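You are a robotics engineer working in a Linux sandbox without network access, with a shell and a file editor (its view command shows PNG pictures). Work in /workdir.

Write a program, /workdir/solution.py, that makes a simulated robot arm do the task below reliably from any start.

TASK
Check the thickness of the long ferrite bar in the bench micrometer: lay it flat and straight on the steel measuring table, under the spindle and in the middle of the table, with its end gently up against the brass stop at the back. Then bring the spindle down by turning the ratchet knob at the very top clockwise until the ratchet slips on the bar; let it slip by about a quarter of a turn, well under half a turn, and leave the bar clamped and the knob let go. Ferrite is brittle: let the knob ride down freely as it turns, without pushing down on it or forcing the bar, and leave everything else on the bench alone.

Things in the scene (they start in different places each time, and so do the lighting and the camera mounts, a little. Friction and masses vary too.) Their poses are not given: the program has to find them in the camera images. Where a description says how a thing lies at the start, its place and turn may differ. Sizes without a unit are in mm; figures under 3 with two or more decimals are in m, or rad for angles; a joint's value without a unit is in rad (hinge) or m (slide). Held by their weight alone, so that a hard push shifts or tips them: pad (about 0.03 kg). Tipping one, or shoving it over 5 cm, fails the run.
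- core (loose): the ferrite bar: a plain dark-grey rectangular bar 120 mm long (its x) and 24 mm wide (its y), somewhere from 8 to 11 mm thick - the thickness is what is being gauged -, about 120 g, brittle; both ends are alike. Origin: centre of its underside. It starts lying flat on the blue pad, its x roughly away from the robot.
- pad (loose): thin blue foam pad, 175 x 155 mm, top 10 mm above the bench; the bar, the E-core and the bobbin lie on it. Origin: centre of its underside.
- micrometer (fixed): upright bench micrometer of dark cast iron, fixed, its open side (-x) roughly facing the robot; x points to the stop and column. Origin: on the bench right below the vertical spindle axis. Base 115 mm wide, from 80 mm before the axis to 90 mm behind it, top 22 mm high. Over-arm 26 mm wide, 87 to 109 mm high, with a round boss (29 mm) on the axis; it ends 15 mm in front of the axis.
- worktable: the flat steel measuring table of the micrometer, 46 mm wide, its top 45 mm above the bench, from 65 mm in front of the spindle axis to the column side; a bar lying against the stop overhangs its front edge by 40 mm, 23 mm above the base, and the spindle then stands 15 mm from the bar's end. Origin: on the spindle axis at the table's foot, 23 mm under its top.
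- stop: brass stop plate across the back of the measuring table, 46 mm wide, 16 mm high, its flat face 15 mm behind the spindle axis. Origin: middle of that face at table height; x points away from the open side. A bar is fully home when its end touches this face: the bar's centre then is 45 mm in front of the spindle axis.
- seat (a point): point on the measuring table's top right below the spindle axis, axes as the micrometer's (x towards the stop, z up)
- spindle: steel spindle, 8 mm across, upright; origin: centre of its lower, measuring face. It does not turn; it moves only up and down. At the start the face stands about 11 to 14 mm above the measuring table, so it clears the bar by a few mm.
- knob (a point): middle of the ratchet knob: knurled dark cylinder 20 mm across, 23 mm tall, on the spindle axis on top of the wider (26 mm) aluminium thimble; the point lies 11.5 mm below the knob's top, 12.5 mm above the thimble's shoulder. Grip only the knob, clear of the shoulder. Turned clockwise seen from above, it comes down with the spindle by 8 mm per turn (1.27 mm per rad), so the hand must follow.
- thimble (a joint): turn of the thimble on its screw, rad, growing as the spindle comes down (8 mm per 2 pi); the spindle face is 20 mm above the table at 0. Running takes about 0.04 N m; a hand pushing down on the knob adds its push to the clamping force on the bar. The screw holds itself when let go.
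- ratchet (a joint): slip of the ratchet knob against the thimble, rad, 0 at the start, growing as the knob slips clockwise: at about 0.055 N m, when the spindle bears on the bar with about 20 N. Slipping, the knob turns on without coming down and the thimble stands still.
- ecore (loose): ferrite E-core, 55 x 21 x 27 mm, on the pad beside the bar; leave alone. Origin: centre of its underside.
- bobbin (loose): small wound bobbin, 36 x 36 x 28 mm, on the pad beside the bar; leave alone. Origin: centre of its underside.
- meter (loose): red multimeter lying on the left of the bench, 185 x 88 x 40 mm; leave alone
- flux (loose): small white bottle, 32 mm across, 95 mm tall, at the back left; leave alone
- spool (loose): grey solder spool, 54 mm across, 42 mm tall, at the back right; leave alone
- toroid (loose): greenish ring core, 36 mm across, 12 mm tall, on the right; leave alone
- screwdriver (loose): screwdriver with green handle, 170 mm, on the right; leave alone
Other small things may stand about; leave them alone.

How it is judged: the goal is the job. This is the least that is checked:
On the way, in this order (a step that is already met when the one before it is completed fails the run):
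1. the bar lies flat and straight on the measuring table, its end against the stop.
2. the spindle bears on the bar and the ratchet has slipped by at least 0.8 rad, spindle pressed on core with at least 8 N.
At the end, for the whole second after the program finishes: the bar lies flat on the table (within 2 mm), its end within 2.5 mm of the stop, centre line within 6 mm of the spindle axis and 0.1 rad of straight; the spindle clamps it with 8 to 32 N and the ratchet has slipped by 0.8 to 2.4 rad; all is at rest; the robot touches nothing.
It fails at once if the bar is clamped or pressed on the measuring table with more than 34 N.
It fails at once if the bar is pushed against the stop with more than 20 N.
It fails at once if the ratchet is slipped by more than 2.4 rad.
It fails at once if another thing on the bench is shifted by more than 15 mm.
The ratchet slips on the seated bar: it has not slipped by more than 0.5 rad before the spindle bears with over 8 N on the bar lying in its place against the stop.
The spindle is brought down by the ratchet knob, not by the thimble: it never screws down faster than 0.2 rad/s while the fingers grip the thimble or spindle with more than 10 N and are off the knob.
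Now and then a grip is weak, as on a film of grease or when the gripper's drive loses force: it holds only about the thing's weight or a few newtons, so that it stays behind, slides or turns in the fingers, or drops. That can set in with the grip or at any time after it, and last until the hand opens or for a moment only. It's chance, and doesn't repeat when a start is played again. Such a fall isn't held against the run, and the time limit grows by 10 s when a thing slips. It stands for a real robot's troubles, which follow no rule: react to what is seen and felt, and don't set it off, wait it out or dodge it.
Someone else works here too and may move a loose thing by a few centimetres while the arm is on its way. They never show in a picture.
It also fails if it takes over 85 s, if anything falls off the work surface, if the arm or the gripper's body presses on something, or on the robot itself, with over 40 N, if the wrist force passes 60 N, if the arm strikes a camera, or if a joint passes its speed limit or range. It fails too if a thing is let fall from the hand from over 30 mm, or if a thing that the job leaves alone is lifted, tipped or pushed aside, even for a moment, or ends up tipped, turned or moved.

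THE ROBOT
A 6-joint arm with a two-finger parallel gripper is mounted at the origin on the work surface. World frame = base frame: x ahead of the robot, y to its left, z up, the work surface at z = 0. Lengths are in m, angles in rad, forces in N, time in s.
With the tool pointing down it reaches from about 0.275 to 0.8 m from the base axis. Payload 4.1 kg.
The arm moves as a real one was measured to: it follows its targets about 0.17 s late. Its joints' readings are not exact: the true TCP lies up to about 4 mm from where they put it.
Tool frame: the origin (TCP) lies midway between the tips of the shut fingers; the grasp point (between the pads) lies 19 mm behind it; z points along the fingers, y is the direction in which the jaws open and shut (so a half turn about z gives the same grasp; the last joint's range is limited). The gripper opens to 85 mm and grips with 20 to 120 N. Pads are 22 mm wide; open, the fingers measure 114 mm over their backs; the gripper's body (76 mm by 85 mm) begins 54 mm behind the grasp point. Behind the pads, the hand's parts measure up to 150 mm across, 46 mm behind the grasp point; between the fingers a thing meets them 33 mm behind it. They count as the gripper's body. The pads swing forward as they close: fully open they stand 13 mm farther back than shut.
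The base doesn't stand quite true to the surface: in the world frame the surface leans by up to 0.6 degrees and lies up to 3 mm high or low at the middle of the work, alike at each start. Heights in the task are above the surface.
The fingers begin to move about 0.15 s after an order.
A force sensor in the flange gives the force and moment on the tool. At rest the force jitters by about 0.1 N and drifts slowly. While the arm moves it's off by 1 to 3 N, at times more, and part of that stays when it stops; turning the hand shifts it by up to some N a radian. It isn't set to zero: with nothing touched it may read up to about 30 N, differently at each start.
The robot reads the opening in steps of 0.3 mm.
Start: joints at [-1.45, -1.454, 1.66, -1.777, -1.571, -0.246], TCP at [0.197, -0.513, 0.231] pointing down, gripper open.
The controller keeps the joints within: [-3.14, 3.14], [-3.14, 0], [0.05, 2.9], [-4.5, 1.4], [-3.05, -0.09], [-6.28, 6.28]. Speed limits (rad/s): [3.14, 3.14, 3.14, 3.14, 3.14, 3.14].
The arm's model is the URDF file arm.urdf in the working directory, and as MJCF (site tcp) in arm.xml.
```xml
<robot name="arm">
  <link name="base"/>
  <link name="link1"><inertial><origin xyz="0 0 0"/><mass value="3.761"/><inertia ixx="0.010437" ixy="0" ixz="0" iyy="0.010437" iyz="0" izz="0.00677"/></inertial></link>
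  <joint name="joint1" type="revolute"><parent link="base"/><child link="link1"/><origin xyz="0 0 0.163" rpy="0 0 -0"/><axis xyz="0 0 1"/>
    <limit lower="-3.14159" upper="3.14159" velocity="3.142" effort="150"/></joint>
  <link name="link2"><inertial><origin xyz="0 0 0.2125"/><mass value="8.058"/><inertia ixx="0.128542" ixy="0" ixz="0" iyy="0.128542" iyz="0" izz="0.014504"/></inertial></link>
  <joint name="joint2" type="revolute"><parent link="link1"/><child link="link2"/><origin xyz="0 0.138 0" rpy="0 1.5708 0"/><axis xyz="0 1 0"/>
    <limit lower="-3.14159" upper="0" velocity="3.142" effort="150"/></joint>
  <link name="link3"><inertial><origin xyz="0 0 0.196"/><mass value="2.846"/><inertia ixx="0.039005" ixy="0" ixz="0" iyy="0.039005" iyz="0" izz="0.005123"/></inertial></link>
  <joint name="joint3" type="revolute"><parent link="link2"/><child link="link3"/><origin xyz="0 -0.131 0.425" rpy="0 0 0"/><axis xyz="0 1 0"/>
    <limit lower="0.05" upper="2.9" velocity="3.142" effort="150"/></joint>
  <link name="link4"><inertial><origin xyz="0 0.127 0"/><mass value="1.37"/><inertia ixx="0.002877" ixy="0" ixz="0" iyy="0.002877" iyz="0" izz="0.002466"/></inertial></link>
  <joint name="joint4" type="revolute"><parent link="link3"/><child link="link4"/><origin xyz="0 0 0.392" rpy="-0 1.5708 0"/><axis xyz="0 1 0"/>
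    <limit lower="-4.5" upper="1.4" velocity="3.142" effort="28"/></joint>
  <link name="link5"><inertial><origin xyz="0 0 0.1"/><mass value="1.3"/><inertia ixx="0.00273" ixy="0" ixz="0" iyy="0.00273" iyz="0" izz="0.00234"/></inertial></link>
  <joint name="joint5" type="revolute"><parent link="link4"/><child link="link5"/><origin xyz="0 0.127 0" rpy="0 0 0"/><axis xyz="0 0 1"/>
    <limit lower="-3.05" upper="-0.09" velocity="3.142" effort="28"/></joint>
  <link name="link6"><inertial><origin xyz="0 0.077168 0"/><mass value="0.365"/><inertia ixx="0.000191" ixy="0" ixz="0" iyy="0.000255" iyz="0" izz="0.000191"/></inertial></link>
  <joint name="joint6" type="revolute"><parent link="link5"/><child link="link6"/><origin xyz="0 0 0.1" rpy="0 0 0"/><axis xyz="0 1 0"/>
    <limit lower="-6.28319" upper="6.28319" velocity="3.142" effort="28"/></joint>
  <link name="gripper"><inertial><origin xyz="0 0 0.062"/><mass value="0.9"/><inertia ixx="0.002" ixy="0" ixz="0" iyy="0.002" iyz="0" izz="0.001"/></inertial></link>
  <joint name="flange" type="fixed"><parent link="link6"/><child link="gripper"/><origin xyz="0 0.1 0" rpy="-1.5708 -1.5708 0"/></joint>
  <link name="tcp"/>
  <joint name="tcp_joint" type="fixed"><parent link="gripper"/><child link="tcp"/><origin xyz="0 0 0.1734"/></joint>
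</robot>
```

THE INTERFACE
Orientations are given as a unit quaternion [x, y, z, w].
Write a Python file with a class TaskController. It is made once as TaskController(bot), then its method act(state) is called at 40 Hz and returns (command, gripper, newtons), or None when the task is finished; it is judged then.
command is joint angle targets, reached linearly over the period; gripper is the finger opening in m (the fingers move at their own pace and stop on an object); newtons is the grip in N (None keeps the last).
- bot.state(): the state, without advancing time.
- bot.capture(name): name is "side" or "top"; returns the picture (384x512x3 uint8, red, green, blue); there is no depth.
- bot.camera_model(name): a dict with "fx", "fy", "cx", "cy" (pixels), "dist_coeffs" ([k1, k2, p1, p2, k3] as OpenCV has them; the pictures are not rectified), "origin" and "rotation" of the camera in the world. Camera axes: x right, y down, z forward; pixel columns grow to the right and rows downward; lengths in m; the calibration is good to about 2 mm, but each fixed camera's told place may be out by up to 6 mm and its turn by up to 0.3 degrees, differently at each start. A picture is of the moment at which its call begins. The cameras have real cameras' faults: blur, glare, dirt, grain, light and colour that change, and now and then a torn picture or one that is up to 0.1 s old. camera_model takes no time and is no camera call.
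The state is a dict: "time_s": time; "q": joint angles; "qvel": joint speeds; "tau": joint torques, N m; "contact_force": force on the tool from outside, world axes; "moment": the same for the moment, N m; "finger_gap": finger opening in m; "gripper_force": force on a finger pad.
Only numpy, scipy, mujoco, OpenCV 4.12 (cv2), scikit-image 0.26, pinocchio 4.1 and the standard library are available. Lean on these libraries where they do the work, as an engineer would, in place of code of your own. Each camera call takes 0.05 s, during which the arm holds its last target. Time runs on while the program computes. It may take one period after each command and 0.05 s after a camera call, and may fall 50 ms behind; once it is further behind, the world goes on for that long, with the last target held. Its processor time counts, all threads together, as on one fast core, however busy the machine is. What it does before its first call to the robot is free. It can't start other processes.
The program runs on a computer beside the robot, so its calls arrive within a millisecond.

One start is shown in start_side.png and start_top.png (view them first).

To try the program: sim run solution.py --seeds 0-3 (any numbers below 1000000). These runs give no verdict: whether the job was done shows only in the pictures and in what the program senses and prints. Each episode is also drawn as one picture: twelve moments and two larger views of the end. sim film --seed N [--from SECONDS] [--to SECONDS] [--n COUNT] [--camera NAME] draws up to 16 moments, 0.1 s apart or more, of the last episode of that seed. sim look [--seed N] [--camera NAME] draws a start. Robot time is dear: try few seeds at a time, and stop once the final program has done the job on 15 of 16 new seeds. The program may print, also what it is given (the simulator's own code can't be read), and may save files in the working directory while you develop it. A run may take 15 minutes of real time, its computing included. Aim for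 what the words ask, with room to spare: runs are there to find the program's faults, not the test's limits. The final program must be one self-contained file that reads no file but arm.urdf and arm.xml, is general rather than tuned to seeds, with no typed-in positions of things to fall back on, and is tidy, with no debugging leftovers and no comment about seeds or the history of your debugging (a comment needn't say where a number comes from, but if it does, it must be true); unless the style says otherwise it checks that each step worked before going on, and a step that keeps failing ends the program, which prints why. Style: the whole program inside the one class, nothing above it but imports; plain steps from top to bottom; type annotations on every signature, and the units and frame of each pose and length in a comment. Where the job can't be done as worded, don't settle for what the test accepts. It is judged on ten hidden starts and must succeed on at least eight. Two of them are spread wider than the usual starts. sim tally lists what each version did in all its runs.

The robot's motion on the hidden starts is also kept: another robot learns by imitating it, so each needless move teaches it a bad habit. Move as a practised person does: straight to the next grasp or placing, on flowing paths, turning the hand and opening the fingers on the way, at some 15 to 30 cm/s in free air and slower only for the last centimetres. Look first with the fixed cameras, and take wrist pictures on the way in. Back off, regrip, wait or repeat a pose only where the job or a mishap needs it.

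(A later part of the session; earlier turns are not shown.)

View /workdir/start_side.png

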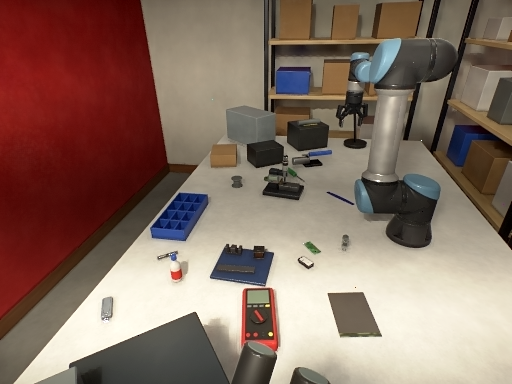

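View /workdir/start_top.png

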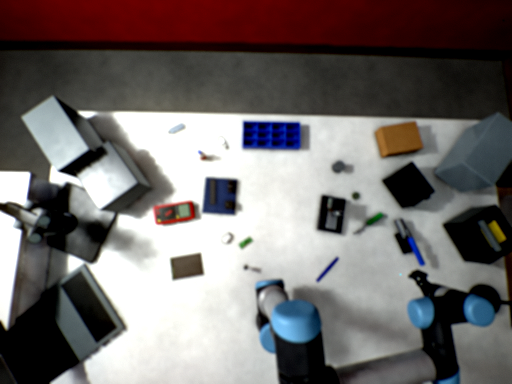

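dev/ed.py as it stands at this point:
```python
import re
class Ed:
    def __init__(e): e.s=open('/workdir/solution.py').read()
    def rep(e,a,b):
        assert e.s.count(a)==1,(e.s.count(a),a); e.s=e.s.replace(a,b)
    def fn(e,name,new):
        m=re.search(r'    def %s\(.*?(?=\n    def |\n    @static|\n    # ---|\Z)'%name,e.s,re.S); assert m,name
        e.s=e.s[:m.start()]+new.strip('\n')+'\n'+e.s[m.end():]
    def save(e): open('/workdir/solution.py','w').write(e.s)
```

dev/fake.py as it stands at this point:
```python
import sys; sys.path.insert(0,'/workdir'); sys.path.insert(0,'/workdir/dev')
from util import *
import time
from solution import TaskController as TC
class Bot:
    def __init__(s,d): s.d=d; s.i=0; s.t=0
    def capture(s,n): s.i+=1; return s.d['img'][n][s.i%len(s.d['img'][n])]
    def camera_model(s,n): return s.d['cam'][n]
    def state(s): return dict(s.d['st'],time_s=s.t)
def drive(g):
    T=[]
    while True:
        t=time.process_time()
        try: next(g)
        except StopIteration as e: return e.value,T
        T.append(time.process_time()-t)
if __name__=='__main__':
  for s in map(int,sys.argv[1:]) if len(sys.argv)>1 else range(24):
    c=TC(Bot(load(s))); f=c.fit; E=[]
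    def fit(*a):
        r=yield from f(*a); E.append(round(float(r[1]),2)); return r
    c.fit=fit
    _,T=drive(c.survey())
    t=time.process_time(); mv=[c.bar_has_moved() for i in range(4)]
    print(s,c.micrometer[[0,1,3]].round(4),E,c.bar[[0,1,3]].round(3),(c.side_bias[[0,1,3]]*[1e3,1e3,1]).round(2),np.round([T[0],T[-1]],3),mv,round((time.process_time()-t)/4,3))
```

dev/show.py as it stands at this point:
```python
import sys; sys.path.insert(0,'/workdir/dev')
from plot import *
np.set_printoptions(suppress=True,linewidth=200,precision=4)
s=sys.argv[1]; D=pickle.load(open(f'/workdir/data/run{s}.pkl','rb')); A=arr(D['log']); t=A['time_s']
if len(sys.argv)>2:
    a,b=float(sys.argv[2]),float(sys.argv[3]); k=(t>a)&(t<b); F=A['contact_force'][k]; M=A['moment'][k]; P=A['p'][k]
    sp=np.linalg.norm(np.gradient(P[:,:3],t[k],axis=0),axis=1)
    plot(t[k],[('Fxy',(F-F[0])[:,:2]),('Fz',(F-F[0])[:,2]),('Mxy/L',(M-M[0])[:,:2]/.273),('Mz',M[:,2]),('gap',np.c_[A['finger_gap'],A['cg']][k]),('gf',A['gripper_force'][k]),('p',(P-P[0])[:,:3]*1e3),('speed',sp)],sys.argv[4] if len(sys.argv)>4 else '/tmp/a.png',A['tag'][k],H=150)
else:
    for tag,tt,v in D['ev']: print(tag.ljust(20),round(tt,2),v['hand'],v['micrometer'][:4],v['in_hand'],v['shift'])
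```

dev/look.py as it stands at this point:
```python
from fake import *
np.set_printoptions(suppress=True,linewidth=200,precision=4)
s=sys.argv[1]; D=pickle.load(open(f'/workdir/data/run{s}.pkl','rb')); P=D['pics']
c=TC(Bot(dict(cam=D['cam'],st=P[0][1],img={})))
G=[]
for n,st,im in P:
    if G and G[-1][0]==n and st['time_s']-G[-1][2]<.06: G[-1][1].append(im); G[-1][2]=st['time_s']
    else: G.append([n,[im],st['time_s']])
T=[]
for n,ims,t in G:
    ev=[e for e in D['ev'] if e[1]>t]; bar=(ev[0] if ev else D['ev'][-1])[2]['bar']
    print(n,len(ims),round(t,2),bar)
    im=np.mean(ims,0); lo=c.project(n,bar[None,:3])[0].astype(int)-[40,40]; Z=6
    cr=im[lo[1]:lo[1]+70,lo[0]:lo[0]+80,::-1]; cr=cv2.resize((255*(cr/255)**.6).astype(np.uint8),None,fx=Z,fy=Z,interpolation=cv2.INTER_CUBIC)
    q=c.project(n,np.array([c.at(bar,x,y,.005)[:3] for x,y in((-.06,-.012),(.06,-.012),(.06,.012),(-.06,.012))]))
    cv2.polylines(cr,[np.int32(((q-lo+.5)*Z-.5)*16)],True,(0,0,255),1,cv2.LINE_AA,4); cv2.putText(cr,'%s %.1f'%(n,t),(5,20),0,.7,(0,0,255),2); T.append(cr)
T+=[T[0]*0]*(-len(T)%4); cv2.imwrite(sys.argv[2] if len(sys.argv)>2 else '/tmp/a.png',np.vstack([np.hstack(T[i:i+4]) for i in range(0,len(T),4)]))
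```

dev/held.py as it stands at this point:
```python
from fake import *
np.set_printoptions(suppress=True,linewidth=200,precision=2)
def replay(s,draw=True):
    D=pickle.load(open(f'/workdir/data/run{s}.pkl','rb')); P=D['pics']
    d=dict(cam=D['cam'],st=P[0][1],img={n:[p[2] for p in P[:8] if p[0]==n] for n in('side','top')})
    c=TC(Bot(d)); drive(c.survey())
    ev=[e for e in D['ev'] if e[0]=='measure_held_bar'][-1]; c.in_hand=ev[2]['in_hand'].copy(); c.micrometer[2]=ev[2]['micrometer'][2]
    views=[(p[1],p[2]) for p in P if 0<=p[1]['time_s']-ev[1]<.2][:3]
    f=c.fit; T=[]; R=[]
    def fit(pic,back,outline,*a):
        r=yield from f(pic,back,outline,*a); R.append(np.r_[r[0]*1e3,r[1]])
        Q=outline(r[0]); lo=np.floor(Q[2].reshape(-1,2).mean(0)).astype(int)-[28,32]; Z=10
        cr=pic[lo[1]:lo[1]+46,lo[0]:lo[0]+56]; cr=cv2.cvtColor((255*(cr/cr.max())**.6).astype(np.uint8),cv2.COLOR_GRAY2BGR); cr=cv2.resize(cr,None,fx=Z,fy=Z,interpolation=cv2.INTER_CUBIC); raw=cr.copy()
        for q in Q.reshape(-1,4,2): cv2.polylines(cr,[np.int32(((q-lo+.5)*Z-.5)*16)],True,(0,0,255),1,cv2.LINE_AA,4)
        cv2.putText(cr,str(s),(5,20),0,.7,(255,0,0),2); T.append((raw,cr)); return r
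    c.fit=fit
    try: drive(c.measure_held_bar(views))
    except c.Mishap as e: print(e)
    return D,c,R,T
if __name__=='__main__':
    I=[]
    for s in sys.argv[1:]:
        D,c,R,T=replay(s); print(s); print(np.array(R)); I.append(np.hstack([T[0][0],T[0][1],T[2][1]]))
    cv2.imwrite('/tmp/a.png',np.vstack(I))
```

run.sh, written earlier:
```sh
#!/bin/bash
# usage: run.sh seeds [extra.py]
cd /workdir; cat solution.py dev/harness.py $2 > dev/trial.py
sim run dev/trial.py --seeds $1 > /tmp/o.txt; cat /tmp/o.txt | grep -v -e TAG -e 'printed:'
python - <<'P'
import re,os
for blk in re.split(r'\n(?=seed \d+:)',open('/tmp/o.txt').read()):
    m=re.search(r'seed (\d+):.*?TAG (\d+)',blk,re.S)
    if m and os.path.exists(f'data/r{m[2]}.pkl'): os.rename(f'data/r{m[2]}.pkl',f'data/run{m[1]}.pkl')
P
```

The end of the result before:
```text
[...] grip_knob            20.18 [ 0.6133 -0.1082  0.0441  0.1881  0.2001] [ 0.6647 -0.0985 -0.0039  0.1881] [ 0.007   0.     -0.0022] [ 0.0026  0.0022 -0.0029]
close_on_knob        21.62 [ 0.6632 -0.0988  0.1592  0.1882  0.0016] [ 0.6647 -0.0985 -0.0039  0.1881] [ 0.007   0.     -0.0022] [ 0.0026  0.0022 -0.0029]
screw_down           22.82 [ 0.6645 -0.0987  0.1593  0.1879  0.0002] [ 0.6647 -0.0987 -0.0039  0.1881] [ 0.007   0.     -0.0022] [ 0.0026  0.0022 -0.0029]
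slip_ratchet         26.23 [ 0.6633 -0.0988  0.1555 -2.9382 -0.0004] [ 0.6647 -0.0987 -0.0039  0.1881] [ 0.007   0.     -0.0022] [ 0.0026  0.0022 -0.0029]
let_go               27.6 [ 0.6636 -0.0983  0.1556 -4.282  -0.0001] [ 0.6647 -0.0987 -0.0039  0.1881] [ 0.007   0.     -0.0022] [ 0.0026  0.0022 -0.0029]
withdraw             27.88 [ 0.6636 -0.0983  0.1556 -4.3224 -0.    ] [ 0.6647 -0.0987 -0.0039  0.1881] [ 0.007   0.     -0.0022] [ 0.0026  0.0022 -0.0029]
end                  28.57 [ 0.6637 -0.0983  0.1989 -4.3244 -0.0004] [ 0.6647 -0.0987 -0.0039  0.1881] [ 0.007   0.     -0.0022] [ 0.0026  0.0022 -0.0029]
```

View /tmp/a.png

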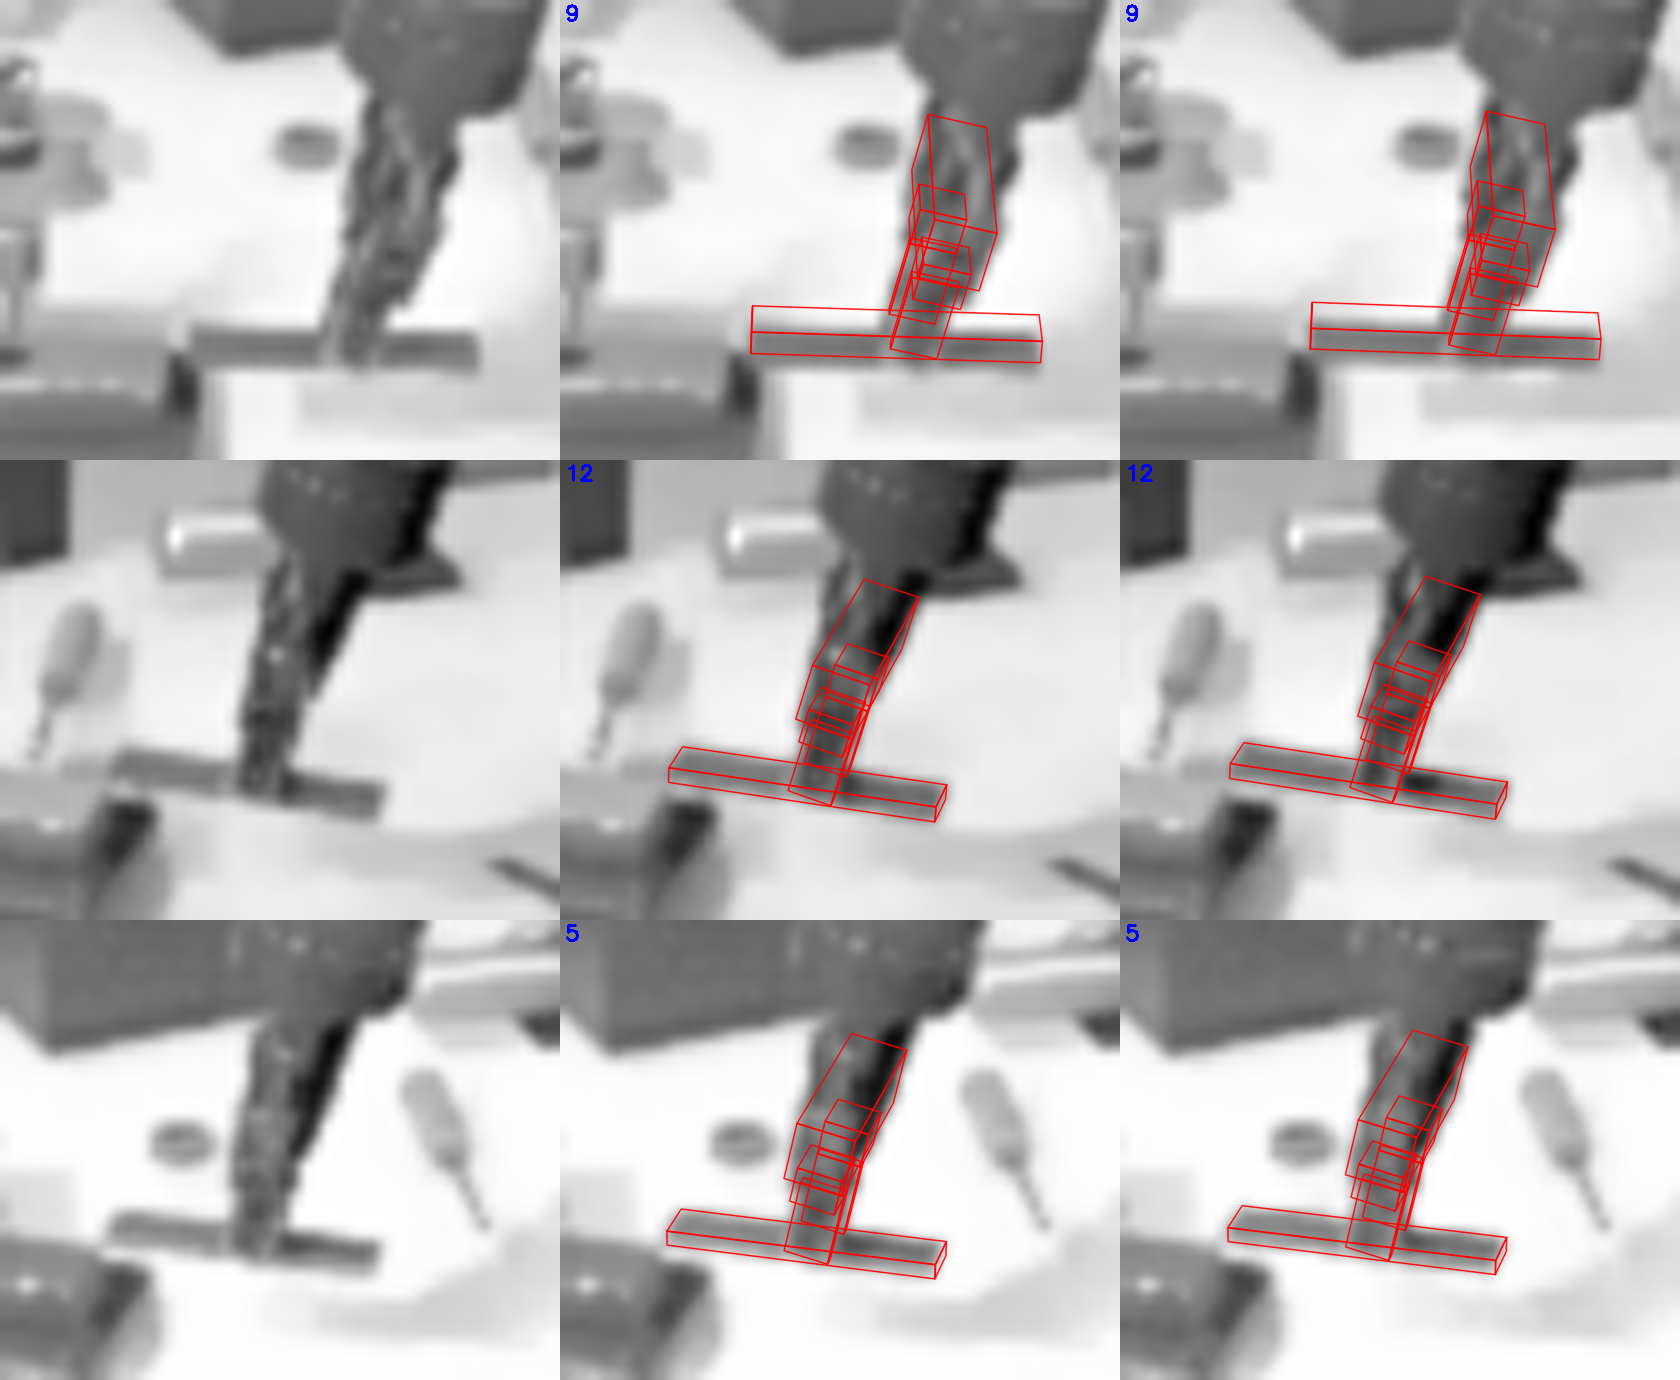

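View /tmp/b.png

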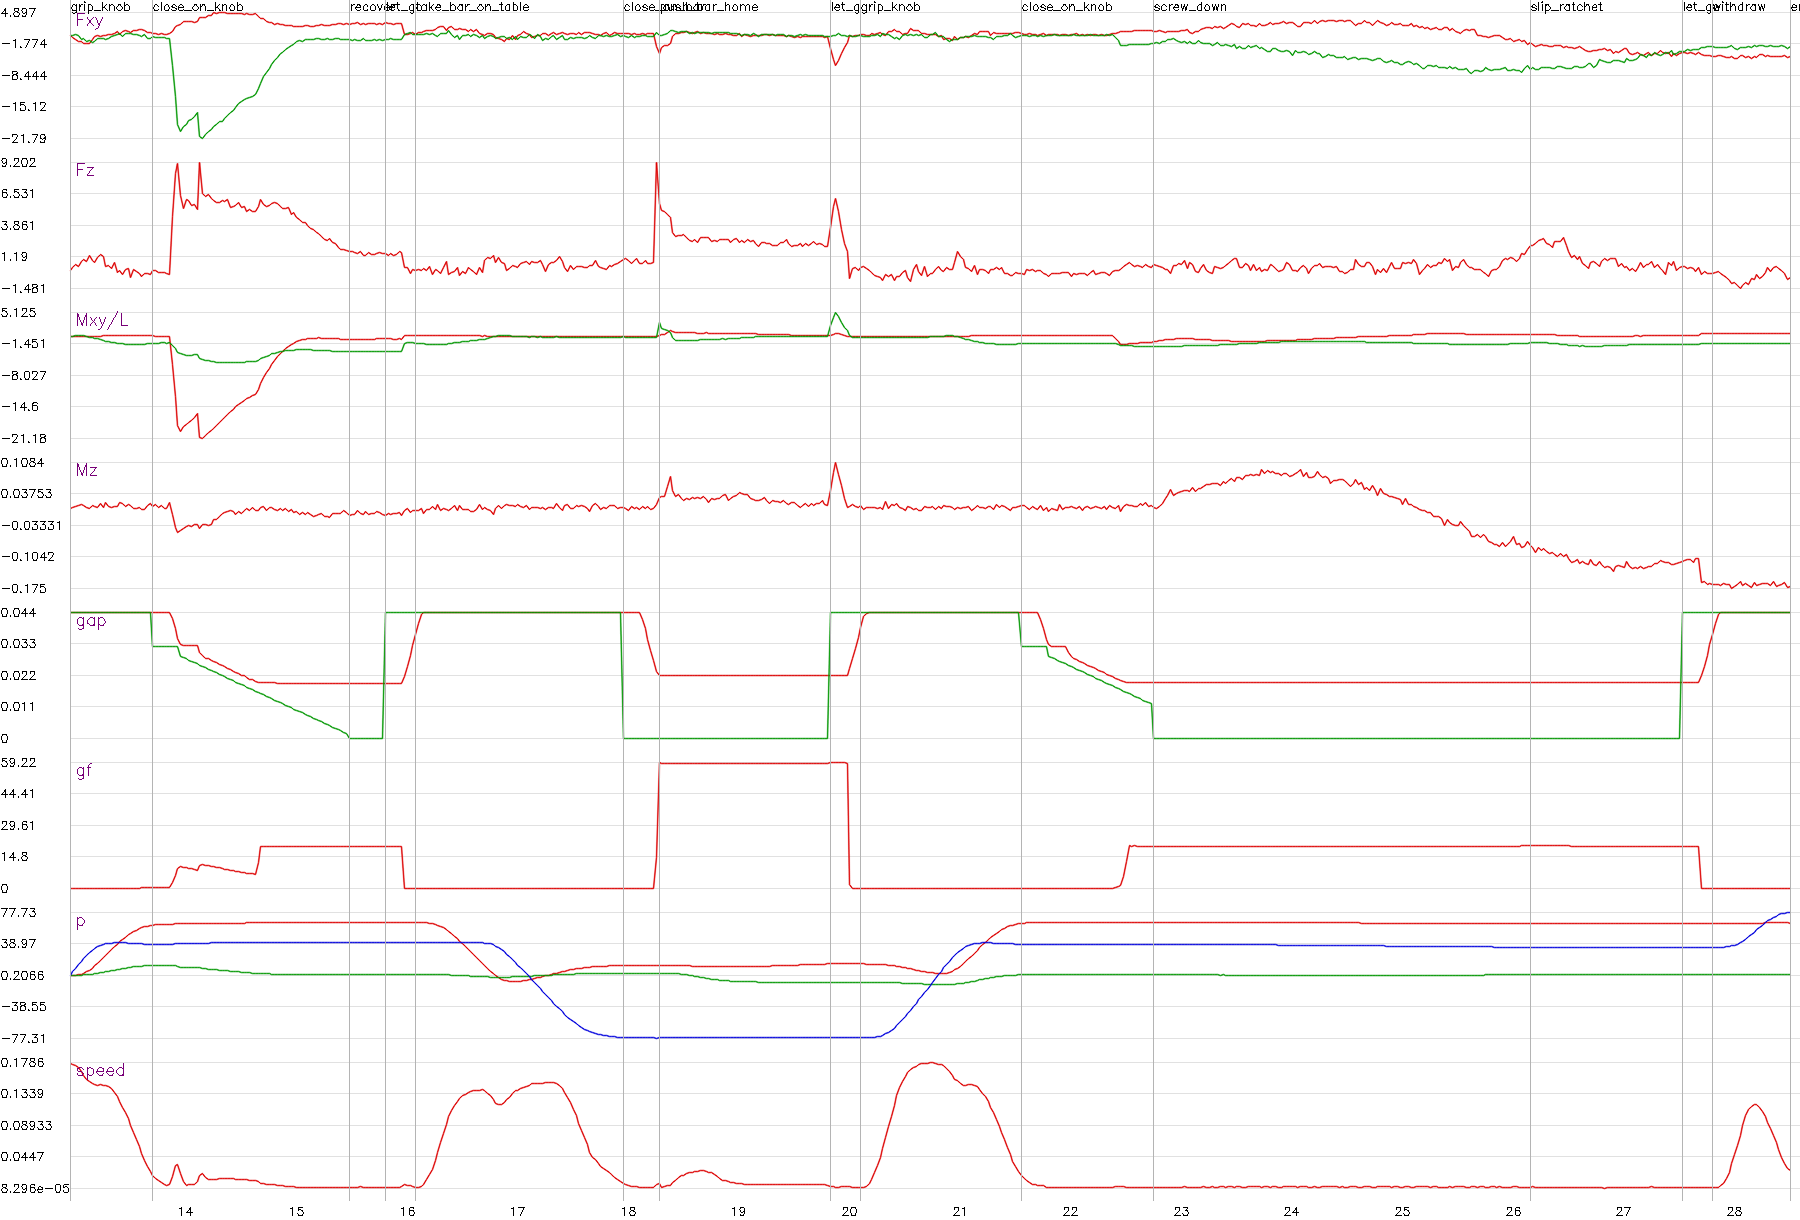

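```bash
cd /workdir; python - <<'E'
import sys; sys.path.insert(0,'dev')
from ed import *
e=Ed()
e.fn('measure_held_bar','''
    def measure_held_bar(self, views: list[tuple[dict, np.ndarray]]) -> Generator:
        """Fit fingers and bar to side pictures: how the bar sits in the hand, and how the camera is out.

        The camera's error shifts the hand and the micrometer beside it alike, so it drops out.
        Returns the bar's pitch (rad).
        """
        results = []
        for state, picture in views:
            unknown, explained = yield from self.fit_held_bar(self.pose_at(state["q"]), self.grey(np.float32(picture)))
            if explained > 0.8:
                results.append(unknown)
        if not results:
            raise self.Mishap("the bar is not seen straight in the hand")
        right, down, slide, _, pitch = np.median(results, 0)
        if not -0.003 < self.in_hand[0] + slide < 0.035 or not -0.07 < pitch < 0.02:
            raise self.Mishap("the bar sits badly in the hand")
        self.in_hand[0] += slide
        self.shift = self.cameras["side"]["axes"][:, :2] @ [right, down]
        self.place_micrometer(self.micrometer[2] + self.TABLE[5])
        return pitch

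    def fit_held_bar(self, hand: np.ndarray, picture: np.ndarray) -> Generator:
        """Fit one grey side picture of the hand at a pose; returns the unknowns and the share explained.

        The unknowns: the camera's shift right and down (m, its own axes), how much farther forward
        and thicker the bar is than expected (m), and its pitch (rad).
        """
        camera, backdrop = self.cameras["side"], self.grey(self.first_look["side"])

        def outline(unknown: np.ndarray) -> np.ndarray:
            right, down, slide, thicker, pitch = unknown
            seen = hand + np.r_[camera["axes"][:, :2] @ [right, down], 0, 0]
            bar = self.at(seen * [1, 1, 1, 1, 0], *(self.in_hand + [slide, 0, 0])) + [0, 0, 0, 0, pitch]
            bar = self.faces(self.HELD_BAR[None] + [0, 0, 0, 0, 0, thicker], bar, camera["origin"])
            fingers = self.faces(self.HAND, seen, camera["origin"])
            return np.vstack([fingers[:2], bar, fingers[2:]])

        trials = np.stack(np.meshgrid(np.arange(-0.03, 0.031, 0.003), np.arange(-0.018, 0.019, 0.0015),
                                      np.arange(-0.3, 0.31, 0.05)), -1).reshape(-1, 3)  # right, down, pitch
        poses = self.at(hand * [1, 1, 1, 1, 0], *self.in_hand) + np.c_[
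            trials[:, :2] @ camera["axes"][:, :2].T, np.zeros(len(trials)), trials[:, 2]]
        right, down, pitch = trials[self.bar_scores("side", np.log((picture + 30) / (backdrop + 30)), poses).argmax()]
        shared = np.clip(right, -0.008, 0.008) / 2  # m; the rest is put down to the bar's place in the hand
        guess, spread = np.array([shared, down, shared - right, 0, pitch]), np.array([0.006, 0.006, 0.015, 0.001, 0.1])
        return (yield from self.fit(picture, backdrop, outline, guess, spread, 7, slice(2, 4)))
''')
e.save()
E
cat > dev/replay.py <<'E'
from fake import *
from multiprocessing import Pool
np.set_printoptions(suppress=True,linewidth=200,precision=2)
def one(s,mod=None):
    D=pickle.load(open(f'/workdir/data/run{s}.pkl','rb')); P=D['pics']; L=D['log']
    d=dict(cam=D['cam'],st=P[0][1],img={n:[p[2] for p in P[:8] if p[0]==n] for n in('side','top')})
    c=TC(Bot(d))
    if mod: mod(c)
    drive(c.survey())
    E=D['ev']; push=[e for e in E if e[0]=='push_bar_home'][0]; ev=[e for e in E if e[0]=='measure_held_bar' and e[1]<push[1]][-1]
    c.in_hand=ev[2]['in_hand'].copy(); c.micrometer[2]=ev[2]['micrometer'][2]
    views=[(p[1],p[2]) for p in P if 0<=p[1]['time_s']-ev[1]<.2][:3]
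    f=c.fit; R=[]
    def fit(*a):
        r=yield from f(*a); R.append(np.r_[r[0]*1e3,r[1]]); return r
    c.fit=fit
    pitch,T=drive(c.measure_held_bar(views))
    c.place_micrometer(push[2]['hand'][2]+c.in_hand[2]+min(pitch+.01,0)*.06)
    K=np.array([l['p'] for l in L if l['tag'] in('screw_down','slip_ratchet','clamp_bar')]); th=K[:,3]-K[0,3]
    co=np.linalg.lstsq(np.c_[np.ones(len(K)),np.exp(1j*th)],K[:,0]+1j*K[:,1],rcond=None)[0][0]
    return np.r_[s,c.micrometer[:2],c.local(c.micrometer,np.r_[co.real,co.imag,0])[0]*1e3,c.local(c.micrometer,K[0,:3])[1]*1e3,np.median(R,0),np.ptp(R,axis=0)[1],max(T)*1e3]
if __name__=='__main__':
    with Pool(4) as p: R=np.array(p.map(one,map(int,sys.argv[1:])))
    R=R[np.argsort(R[:,2])]; print('seed x y  ex ey  right down slide thick pitch expl ptp ms'); print(R); print(R[:,3:5].mean(0),R[:,3:5].std(0))
E
OMP_NUM_THREADS=1 python dev/replay.py 1 4 5 6 7 8 9 10 11 12
```

```text
seed x y  ex ey  right down slide thick pitch expl ptp ms
[[ 12.     0.52  -0.25  -1.66  -3.24  -4.01  -3.08  -0.16  -0.65 -13.15   0.97   0.02  16.9 ]
 [  5.     0.64  -0.2    1.17  -2.34  -0.45  -0.97   0.49  -1.21  -4.84   0.98   0.19  17.32]
 [  7.     0.54  -0.12  -2.17   0.35  -2.62  -0.62   4.39   0.56 -18.7    0.98   0.02  16.02]
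 [  1.     0.62  -0.1   -0.96   0.3    1.59  -1.62   5.55  -0.6  -15.15   0.98   0.03  16.06]
 [  9.     0.66  -0.1    0.77  -1.12  -5.47   8.49  -0.89  -0.53 -10.42   0.97   0.13  16.72]
 [ 11.     0.66   0.19  -0.61   0.09  -6.33  -3.61   1.76   0.2  -23.68   0.98   0.52  16.85]
 [  6.     0.48   0.2   -1.51   0.79  -0.07   0.37  -3.15   0.07 -15.79   0.97   0.03  16.97]
 [ 10.     0.56   0.21  -0.81   0.28  -1.27   5.79  -2.92   1.06 -12.67   0.95   0.44  17.08]
 [  8.     0.59   0.21  -0.27  -0.28   2.53  -6.23  -1.87   0.23 -20.93   0.99   0.23  16.6 ]
 [  4.     0.63   0.25   1.3   -0.66  -2.49   2.39  -0.53   0.12  -9.59   0.97   0.61  16.35]]
[-0.48 -0.58] [1.15 1.23]
```

```bash
cd /workdir; dev/run.sh 13-18 | grep -v drawn; python dev/summ.py 13 14 15 16 17 18
```

```text
seed 13: ran (22.83 s, 0.23 s of it while the program computed)
  peaks (forces smoothed over 0.04 s; joint_speed as a share of its limit): {'wrist_N': 8.05, 'joint_speed': 0.32}
seed 14: ran (22.39 s, 0.22 s of it while the program computed)
  peaks (forces smoothed over 0.04 s; joint_speed as a share of its limit): {'wrist_N': 8.35, 'joint_speed': 0.34}
seed 15: ran (37.09 s, 0.22 s of it while the program computed)
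  peaks (forces smoothed over 0.04 s; joint_speed as a share of its limit): {'wrist_N': 21.41, 'joint_speed': 0.32}
    Trying again: the bar was blocked short of the stop.
seed 16: ran (22.26 s, 0.21 s of it while the program computed)
  peaks (forces smoothed over 0.04 s; joint_speed as a share of its limit): {'wrist_N': 7.28, 'joint_speed': 0.32}
seed 17: ran (21.02 s, 0.2 s of it while the program computed)
  peaks (forces smoothed over 0.04 s; joint_speed as a share of its limit): {'wrist_N': 6.38, 'joint_speed': 0.32}
seed 18: ran (22.72 s, 0.17 s of it while the program computed)
  peaks (forces smoothed over 0.04 s; joint_speed as a share of its limit): {'wrist_N': 6.82, 'joint_speed': 0.32}
6 run
  13 padz   6.7 pk  8.7 | land dz -1.5 pk 4.0 slideFz -0.8 stop  4.3 short  0.1 s  7.9 sag  0.2 | knob dy -2.6 axis-vision [-0.2 -2.7] knee 3.20 slip 1.58 run 0.040 slipT 0.063 Fz 3.1 T 21.5
  14 padz   7.4 pk 10.9 | land dz -2.1 pk 4.6 slideFz -0.1 stop  3.5 short -0.0 s  8.6 sag  0.0 | knob dy -1.8 axis-vision [-0.6 -1.8] knee 3.65 slip 1.58 run 0.038 slipT 0.059 Fz 3.0 T 21.1
  15 padz   4.7 pk  6.1 | land dz  3.9 pk 6.5 slideFz  0.1 stop 24.4 short 12.5 s -1.0 sag  0.0 | knob dy  1.6 axis-vision [-0.3  1.6] knee 3.25 slip 1.58 run 0.039 slipT 0.061 Fz 2.6 T 35.8
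  16 padz   6.8 pk  9.3 | land dz -1.8 pk 3.6 slideFz -0.2 stop  3.4 short  0.6 s 14.4 sag  0.3 | knob dy -0.4 axis-vision [-1.8 -0.4] knee 3.83 slip 1.58 run 0.038 slipT 0.062 Fz 2.9 T 21.0
  17 padz   5.3 pk  8.4 | land dz  2.4 pk 4.4 slideFz  0.1 stop  3.7 short  0.5 s 11.3 sag  0.0 | knob dy -0.6 axis-vision [-0.2 -0.8] knee 3.05 slip 1.58 run 0.039 slipT 0.059 Fz 2.2 T 19.7
  18 padz   7.7 pk  9.5 | land dz -2.2 pk 4.2 slideFz -0.2 stop  4.3 short -0.7 s  7.1 sag  0.1 | knob dy -1.2 axis-vision [-0.3 -1.3] knee 3.90 slip 1.58 run 0.040 slipT 0.063 Fz 2.7 T 21.4
```

```bash
cd /workdir; python dev/show.py 15; python dev/show.py 15 4 21 /tmp/b.png;python dev/look.py 15 /tmp/c.png; OMP_NUM_THREADS=1 python dev/replay.py 1 4 5 6 7 8 9 10 11 12 13 14 15 16 17 18
```

View /tmp/b.png

```text
measure_micrometer   0.0 [ 0.1972 -0.5134  0.2313 -1.204  -0.    ] [0. 0. 0. 0.] [0. 0. 0.] [0. 0. 0.]
pick_bar             0.84 [ 0.1972 -0.5134  0.2313 -1.204  -0.    ] [ 0.5661  0.2781  0.     -0.2601] [ 0.007   0.     -0.0022] [0. 0. 0.]
close_on_bar         4.77 [ 0.6442 -0.1687  0.0047  0.184   0.2001] [ 0.5661  0.2781  0.     -0.2601] [ 0.007   0.     -0.0022] [0. 0. 0.]
lay_bar              5.09 [ 0.6444 -0.1688  0.0076  0.184   0.2007] [ 0.5661  0.2781 -0.0046 -0.2601] [ 0.007   0.     -0.0022] [0. 0. 0.]
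fit_held_bar         8.22 [ 0.4276  0.3096  0.0626 -0.2597  0.1996] [ 0.5661  0.2781 -0.0046 -0.2601] [ 0.007   0.     -0.0022] [0. 0. 0.]
lay_bar              8.89 [ 0.4477  0.3096  0.0599 -0.26    0.1997] [ 0.5701  0.2661 -0.0046 -0.2601] [-0.001   0.     -0.0022] [-0.0014  0.0021 -0.0041]
push_bar_home        9.82 [ 0.4985  0.2856  0.0465 -0.2602  0.1997] [ 0.5689  0.2705 -0.0007 -0.2601] [-0.001   0.     -0.0022] [-0.0014  0.0021 -0.0041]
recover              10.64 [ 0.5143  0.2849  0.0468 -0.26    0.1988] [ 0.5689  0.2705 -0.0007 -0.2601] [-0.001   0.     -0.0022] [-0.0014  0.0021 -0.0041]
put_bar_back         10.94 [ 0.514   0.285   0.0466 -0.2596  0.1981] [ 0.5689  0.2705 -0.0007 -0.2601] [-0.001   0.     -0.0022] [-0.0014  0.0021 -0.0041]
let_go               16.64 [ 0.652  -0.1672  0.0074  0.184   0.1999] [ 0.5689  0.2705 -0.0007 -0.2601] [-0.001   0.     -0.0022] [-0.0014  0.0021 -0.0041]
find_bar_below_hand  16.92 [ 0.6521 -0.1672  0.0073  0.184   0.2   ] [ 0.5689  0.2705 -0.0007 -0.2601] [-0.001   0.     -0.0022] [-0.0014  0.0021 -0.0041]
pick_bar             17.69 [ 0.6523 -0.1673  0.0829  0.1841  0.2005] [ 0.5689  0.2705 -0.0007 -0.2601] [ 0.007   0.     -0.0022] [-0.0014  0.0021 -0.0041]
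close_on_bar         19.77 [ 0.6472 -0.1656  0.0047  0.214   0.2   ] [ 0.5689  0.2705 -0.0007 -0.2601] [ 0.007   0.     -0.0022] [-0.0014  0.0021 -0.0041]
lay_bar              20.09 [ 0.6474 -0.1657  0.0076  0.2141  0.2007] [ 0.5689  0.2705 -0.0046 -0.2601] [ 0.007   0.     -0.0022] [-0.0014  0.0021 -0.0041]
fit_held_bar         23.19 [ 0.4305  0.3024  0.0625 -0.2597  0.1996] [ 0.5689  0.2705 -0.0046 -0.2601] [ 0.007   0.     -0.0022] [-0.0014  0.0021 -0.0041]
lay_bar              23.87 [ 0.4505  0.302   0.0598 -0.26    0.1996] [ 0.57    0.2676 -0.0046 -0.2601] [ 0.017   0.     -0.0022] [-0.0015  0.0016 -0.0032]
push_bar_home        24.54 [ 0.4819  0.2911  0.0466 -0.2602  0.1998] [ 0.5687  0.2721 -0.0006 -0.2601] [ 0.017   0.     -0.0022] [-0.0015  0.0016 -0.0032]
let_go               26.84 [ 0.5097  0.2877  0.047  -0.2601  0.1996] [ 0.5687  0.2721 -0.0006 -0.2601] [ 0.017   0.     -0.0022] [-0.0015  0.0016 -0.0032]
grip_knob            27.12 [ 0.5096  0.2878  0.047  -0.26    0.1996] [ 0.5687  0.2721 -0.0006 -0.2601] [ 0.017   0.     -0.0022] [-0.0015  0.0016 -0.0032]
close_on_knob        28.57 [ 0.5672  0.2724  0.1625 -0.2604  0.0016] [ 0.5687  0.2721 -0.0006 -0.2601] [ 0.017   0.     -0.0022] [-0.0015  0.0016 -0.0032]
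screw_down           29.72 [ 0.5687  0.2722  0.1625 -0.2601  0.0001] [ 0.5688  0.2722 -0.0006 -0.2601] [ 0.017   0.     -0.0022] [-0.0015  0.0016 -0.0032]
slip_ratchet         33.44 [ 0.5696  0.2718  0.1583 -3.7114 -0.0003] [ 0.5688  0.2722 -0.0006 -0.2601] [ 0.017   0.     -0.0022] [-0.0015  0.0016 -0.0032]
let_go               34.82 [ 0.5687  0.2717  0.1583 -5.0552  0.0002] [ 0.5688  0.2722 -0.0006 -0.2601] [ 0.017   0.     -0.0022] [-0.0015  0.0016 -0.0032]
withdraw             35.09 [ 0.5687  0.2717  0.1583 -5.0957  0.    ] [ 0.5688  0.2722 -0.0006 -0.2601] [ 0.017   0.     -0.0022] [-0.0015  0.0016 -0.0032]
end                  35.79 [ 0.5688  0.2717  0.2016 -5.0977  0.0003] [ 0.5688  0.2722 -0.0006 -0.2601] [ 0.017   0.     -0.0022] [-0.0015  0.0016 -0.0032]
side 4 0.15 [ 0.6511 -0.1674  0.01    0.184   0.    ]
top 4 0.35 [ 0.6511 -0.1674  0.01    0.184   0.    ]
side 1 3.22 [ 0.6511 -0.1674  0.01    0.184   0.    ]
side 3 8.32 [ 0.6511 -0.1674  0.01    0.184   0.    ]
side 5 17.89 [ 0.654  -0.1642  0.01    0.214   0.    ]
side 3 23.29 [ 0.654  -0.1642  0.01    0.214   0.    ]
multiprocessing.pool.RemoteTraceback: 
"""
Traceback (most recent call last):
  File "/workdir/dev/replay.py", line 10, in one
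    E=D['ev']; push=[e for e in E if e[0]=='push_bar_home'][0]; ev=[e for e in E if e[0]=='measure_held_bar' and e[1]<push[1]][-1]
                                                                   ~~~~~~~~~~~~~~~~~~~~~~~~~~~~~~~~~~~~~~~~~~~~~~~~~~~~~~~~~~~^^^^
IndexError: list index out of range
"""

The above exception was the direct cause of the following exception:

Traceback (most recent call last):
  File "/workdir/dev/replay.py", line 23, in <module>
    with Pool(4) as p: R=np.array(p.map(one,map(int,sys.argv[1:])))
                                  ~~~~~^^^^^^^^^^^^^^^^^^^^^^^^^^^
IndexError: list index out of range
```

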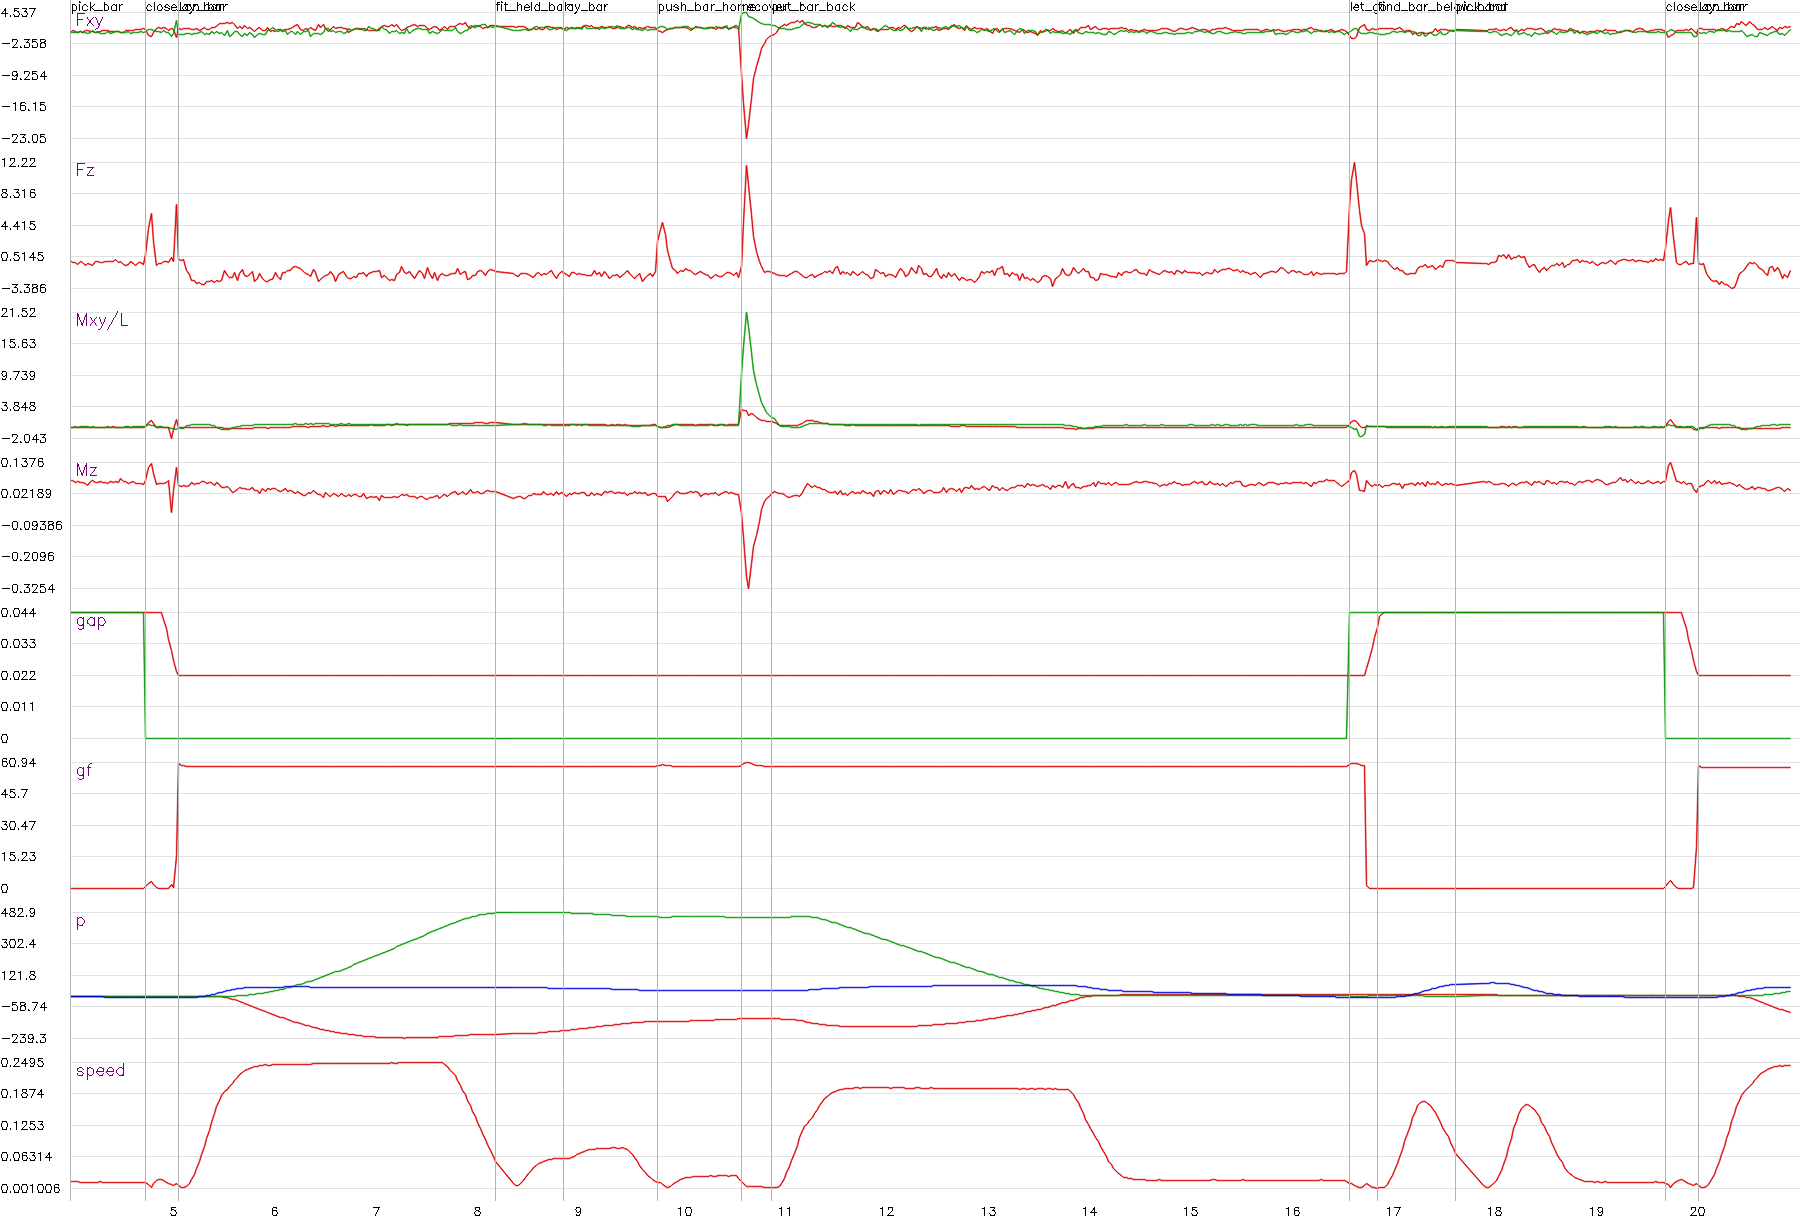

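```bash
cd /workdir; sed -i "s/e\[0\]=='measure_held_bar'/e[0] in('measure_held_bar','fit_held_bar')/" dev/replay.py dev/held.py; sed -i "s/'fit_held_bar')\]\[-1\]/'fit_held_bar')][0]/" dev/held.py; python dev/held.py 15 16 10; OMP_NUM_THREADS=1 python dev/replay.py 1 4 5 6 7 8 9 10 11 12 13 14 15 16 17 18
```

View /tmp/a.png

```text
15
[[  0.76   4.18   5.21  -0.15  -6.78   0.92]
 [  1.44   4.77  -8.     0.35   5.41   0.82]
 [ -1.77  12.73 -13.96  -0.76 289.37   0.88]]
16
[[ -4.    -6.83   7.44  -0.57 -13.84   0.97]
 [ -3.79  -6.77   7.44  -0.5  -14.63   0.97]
 [ -3.9   -6.84   7.33  -0.63 -18.09   0.97]]
10
[[ -1.31   5.49  -1.65   0.57 -14.22   0.96]
 [ -1.24   5.93  -3.39   1.29  -9.48   0.94]
 [ -1.27   5.79  -2.92   1.06 -12.67   0.95]]
seed x y  ex ey  right down slide thick pitch expl ptp ms
[[ 12.     0.52  -0.25  -1.66  -3.24  -4.01  -3.08  -0.16  -0.65 -13.15   0.97   0.02  18.26]
 [ 18.     0.58  -0.22  -0.28  -1.3   -0.3    5.23   0.14  -0.35 -12.37   0.98   0.3   19.41]
 [ 13.     0.59  -0.22  -0.18  -2.65   2.5   -2.61   0.86  -0.26 -13.26   0.98   0.12  19.53]
 [  5.     0.64  -0.2    1.17  -2.34  -0.45  -0.97   0.49  -1.21  -4.84   0.98   0.19  21.26]
 [ 16.     0.65  -0.19  -1.84  -0.38  -3.9   -6.83   7.44  -0.57 -14.63   0.97   0.07  18.74]
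 [  7.     0.54  -0.12  -2.17   0.35  -2.62  -0.62   4.39   0.56 -18.7    0.98   0.02  18.11]
 [  1.     0.62  -0.1   -0.96   0.3    1.59  -1.62   5.55  -0.6  -15.15   0.98   0.03  19.31]
 [  9.     0.66  -0.1    0.77  -1.12  -5.47   8.49  -0.89  -0.53 -10.42   0.97   0.13  18.98]
 [ 14.     0.66  -0.09  -0.67  -1.82  -3.55  -3.04   1.59  -0.73   1.24   0.98   0.23  19.49]
 [ 11.     0.66   0.19  -0.61   0.09  -6.33  -3.61   1.76   0.2  -23.68   0.98   0.52  17.04]
 [  6.     0.48   0.2   -1.51   0.79  -0.07   0.37  -3.15   0.07 -15.79   0.97   0.03  19.02]
 [ 10.     0.56   0.21  -0.81   0.28  -1.27   5.79  -2.92   1.06 -12.67   0.95   0.44  18.37]
 [  8.     0.59   0.21  -0.27  -0.28   2.53  -6.23  -1.87   0.23 -20.93   0.99   0.23  19.71]
 [ 17.     0.61   0.23  -0.23  -0.63  -0.85  -4.37   4.34  -0.53  -3.59   0.97   0.17  19.28]
 [  4.     0.63   0.25   1.3   -0.66  -2.49   2.39  -0.53   0.12  -9.59   0.97   0.61  19.95]
 [ 15.     0.57   0.27  -0.32   1.78   0.76   4.77  -8.    -0.15   5.41   0.88   8.56  17.19]]
[-0.52 -0.68] [0.98 1.3 ]
```

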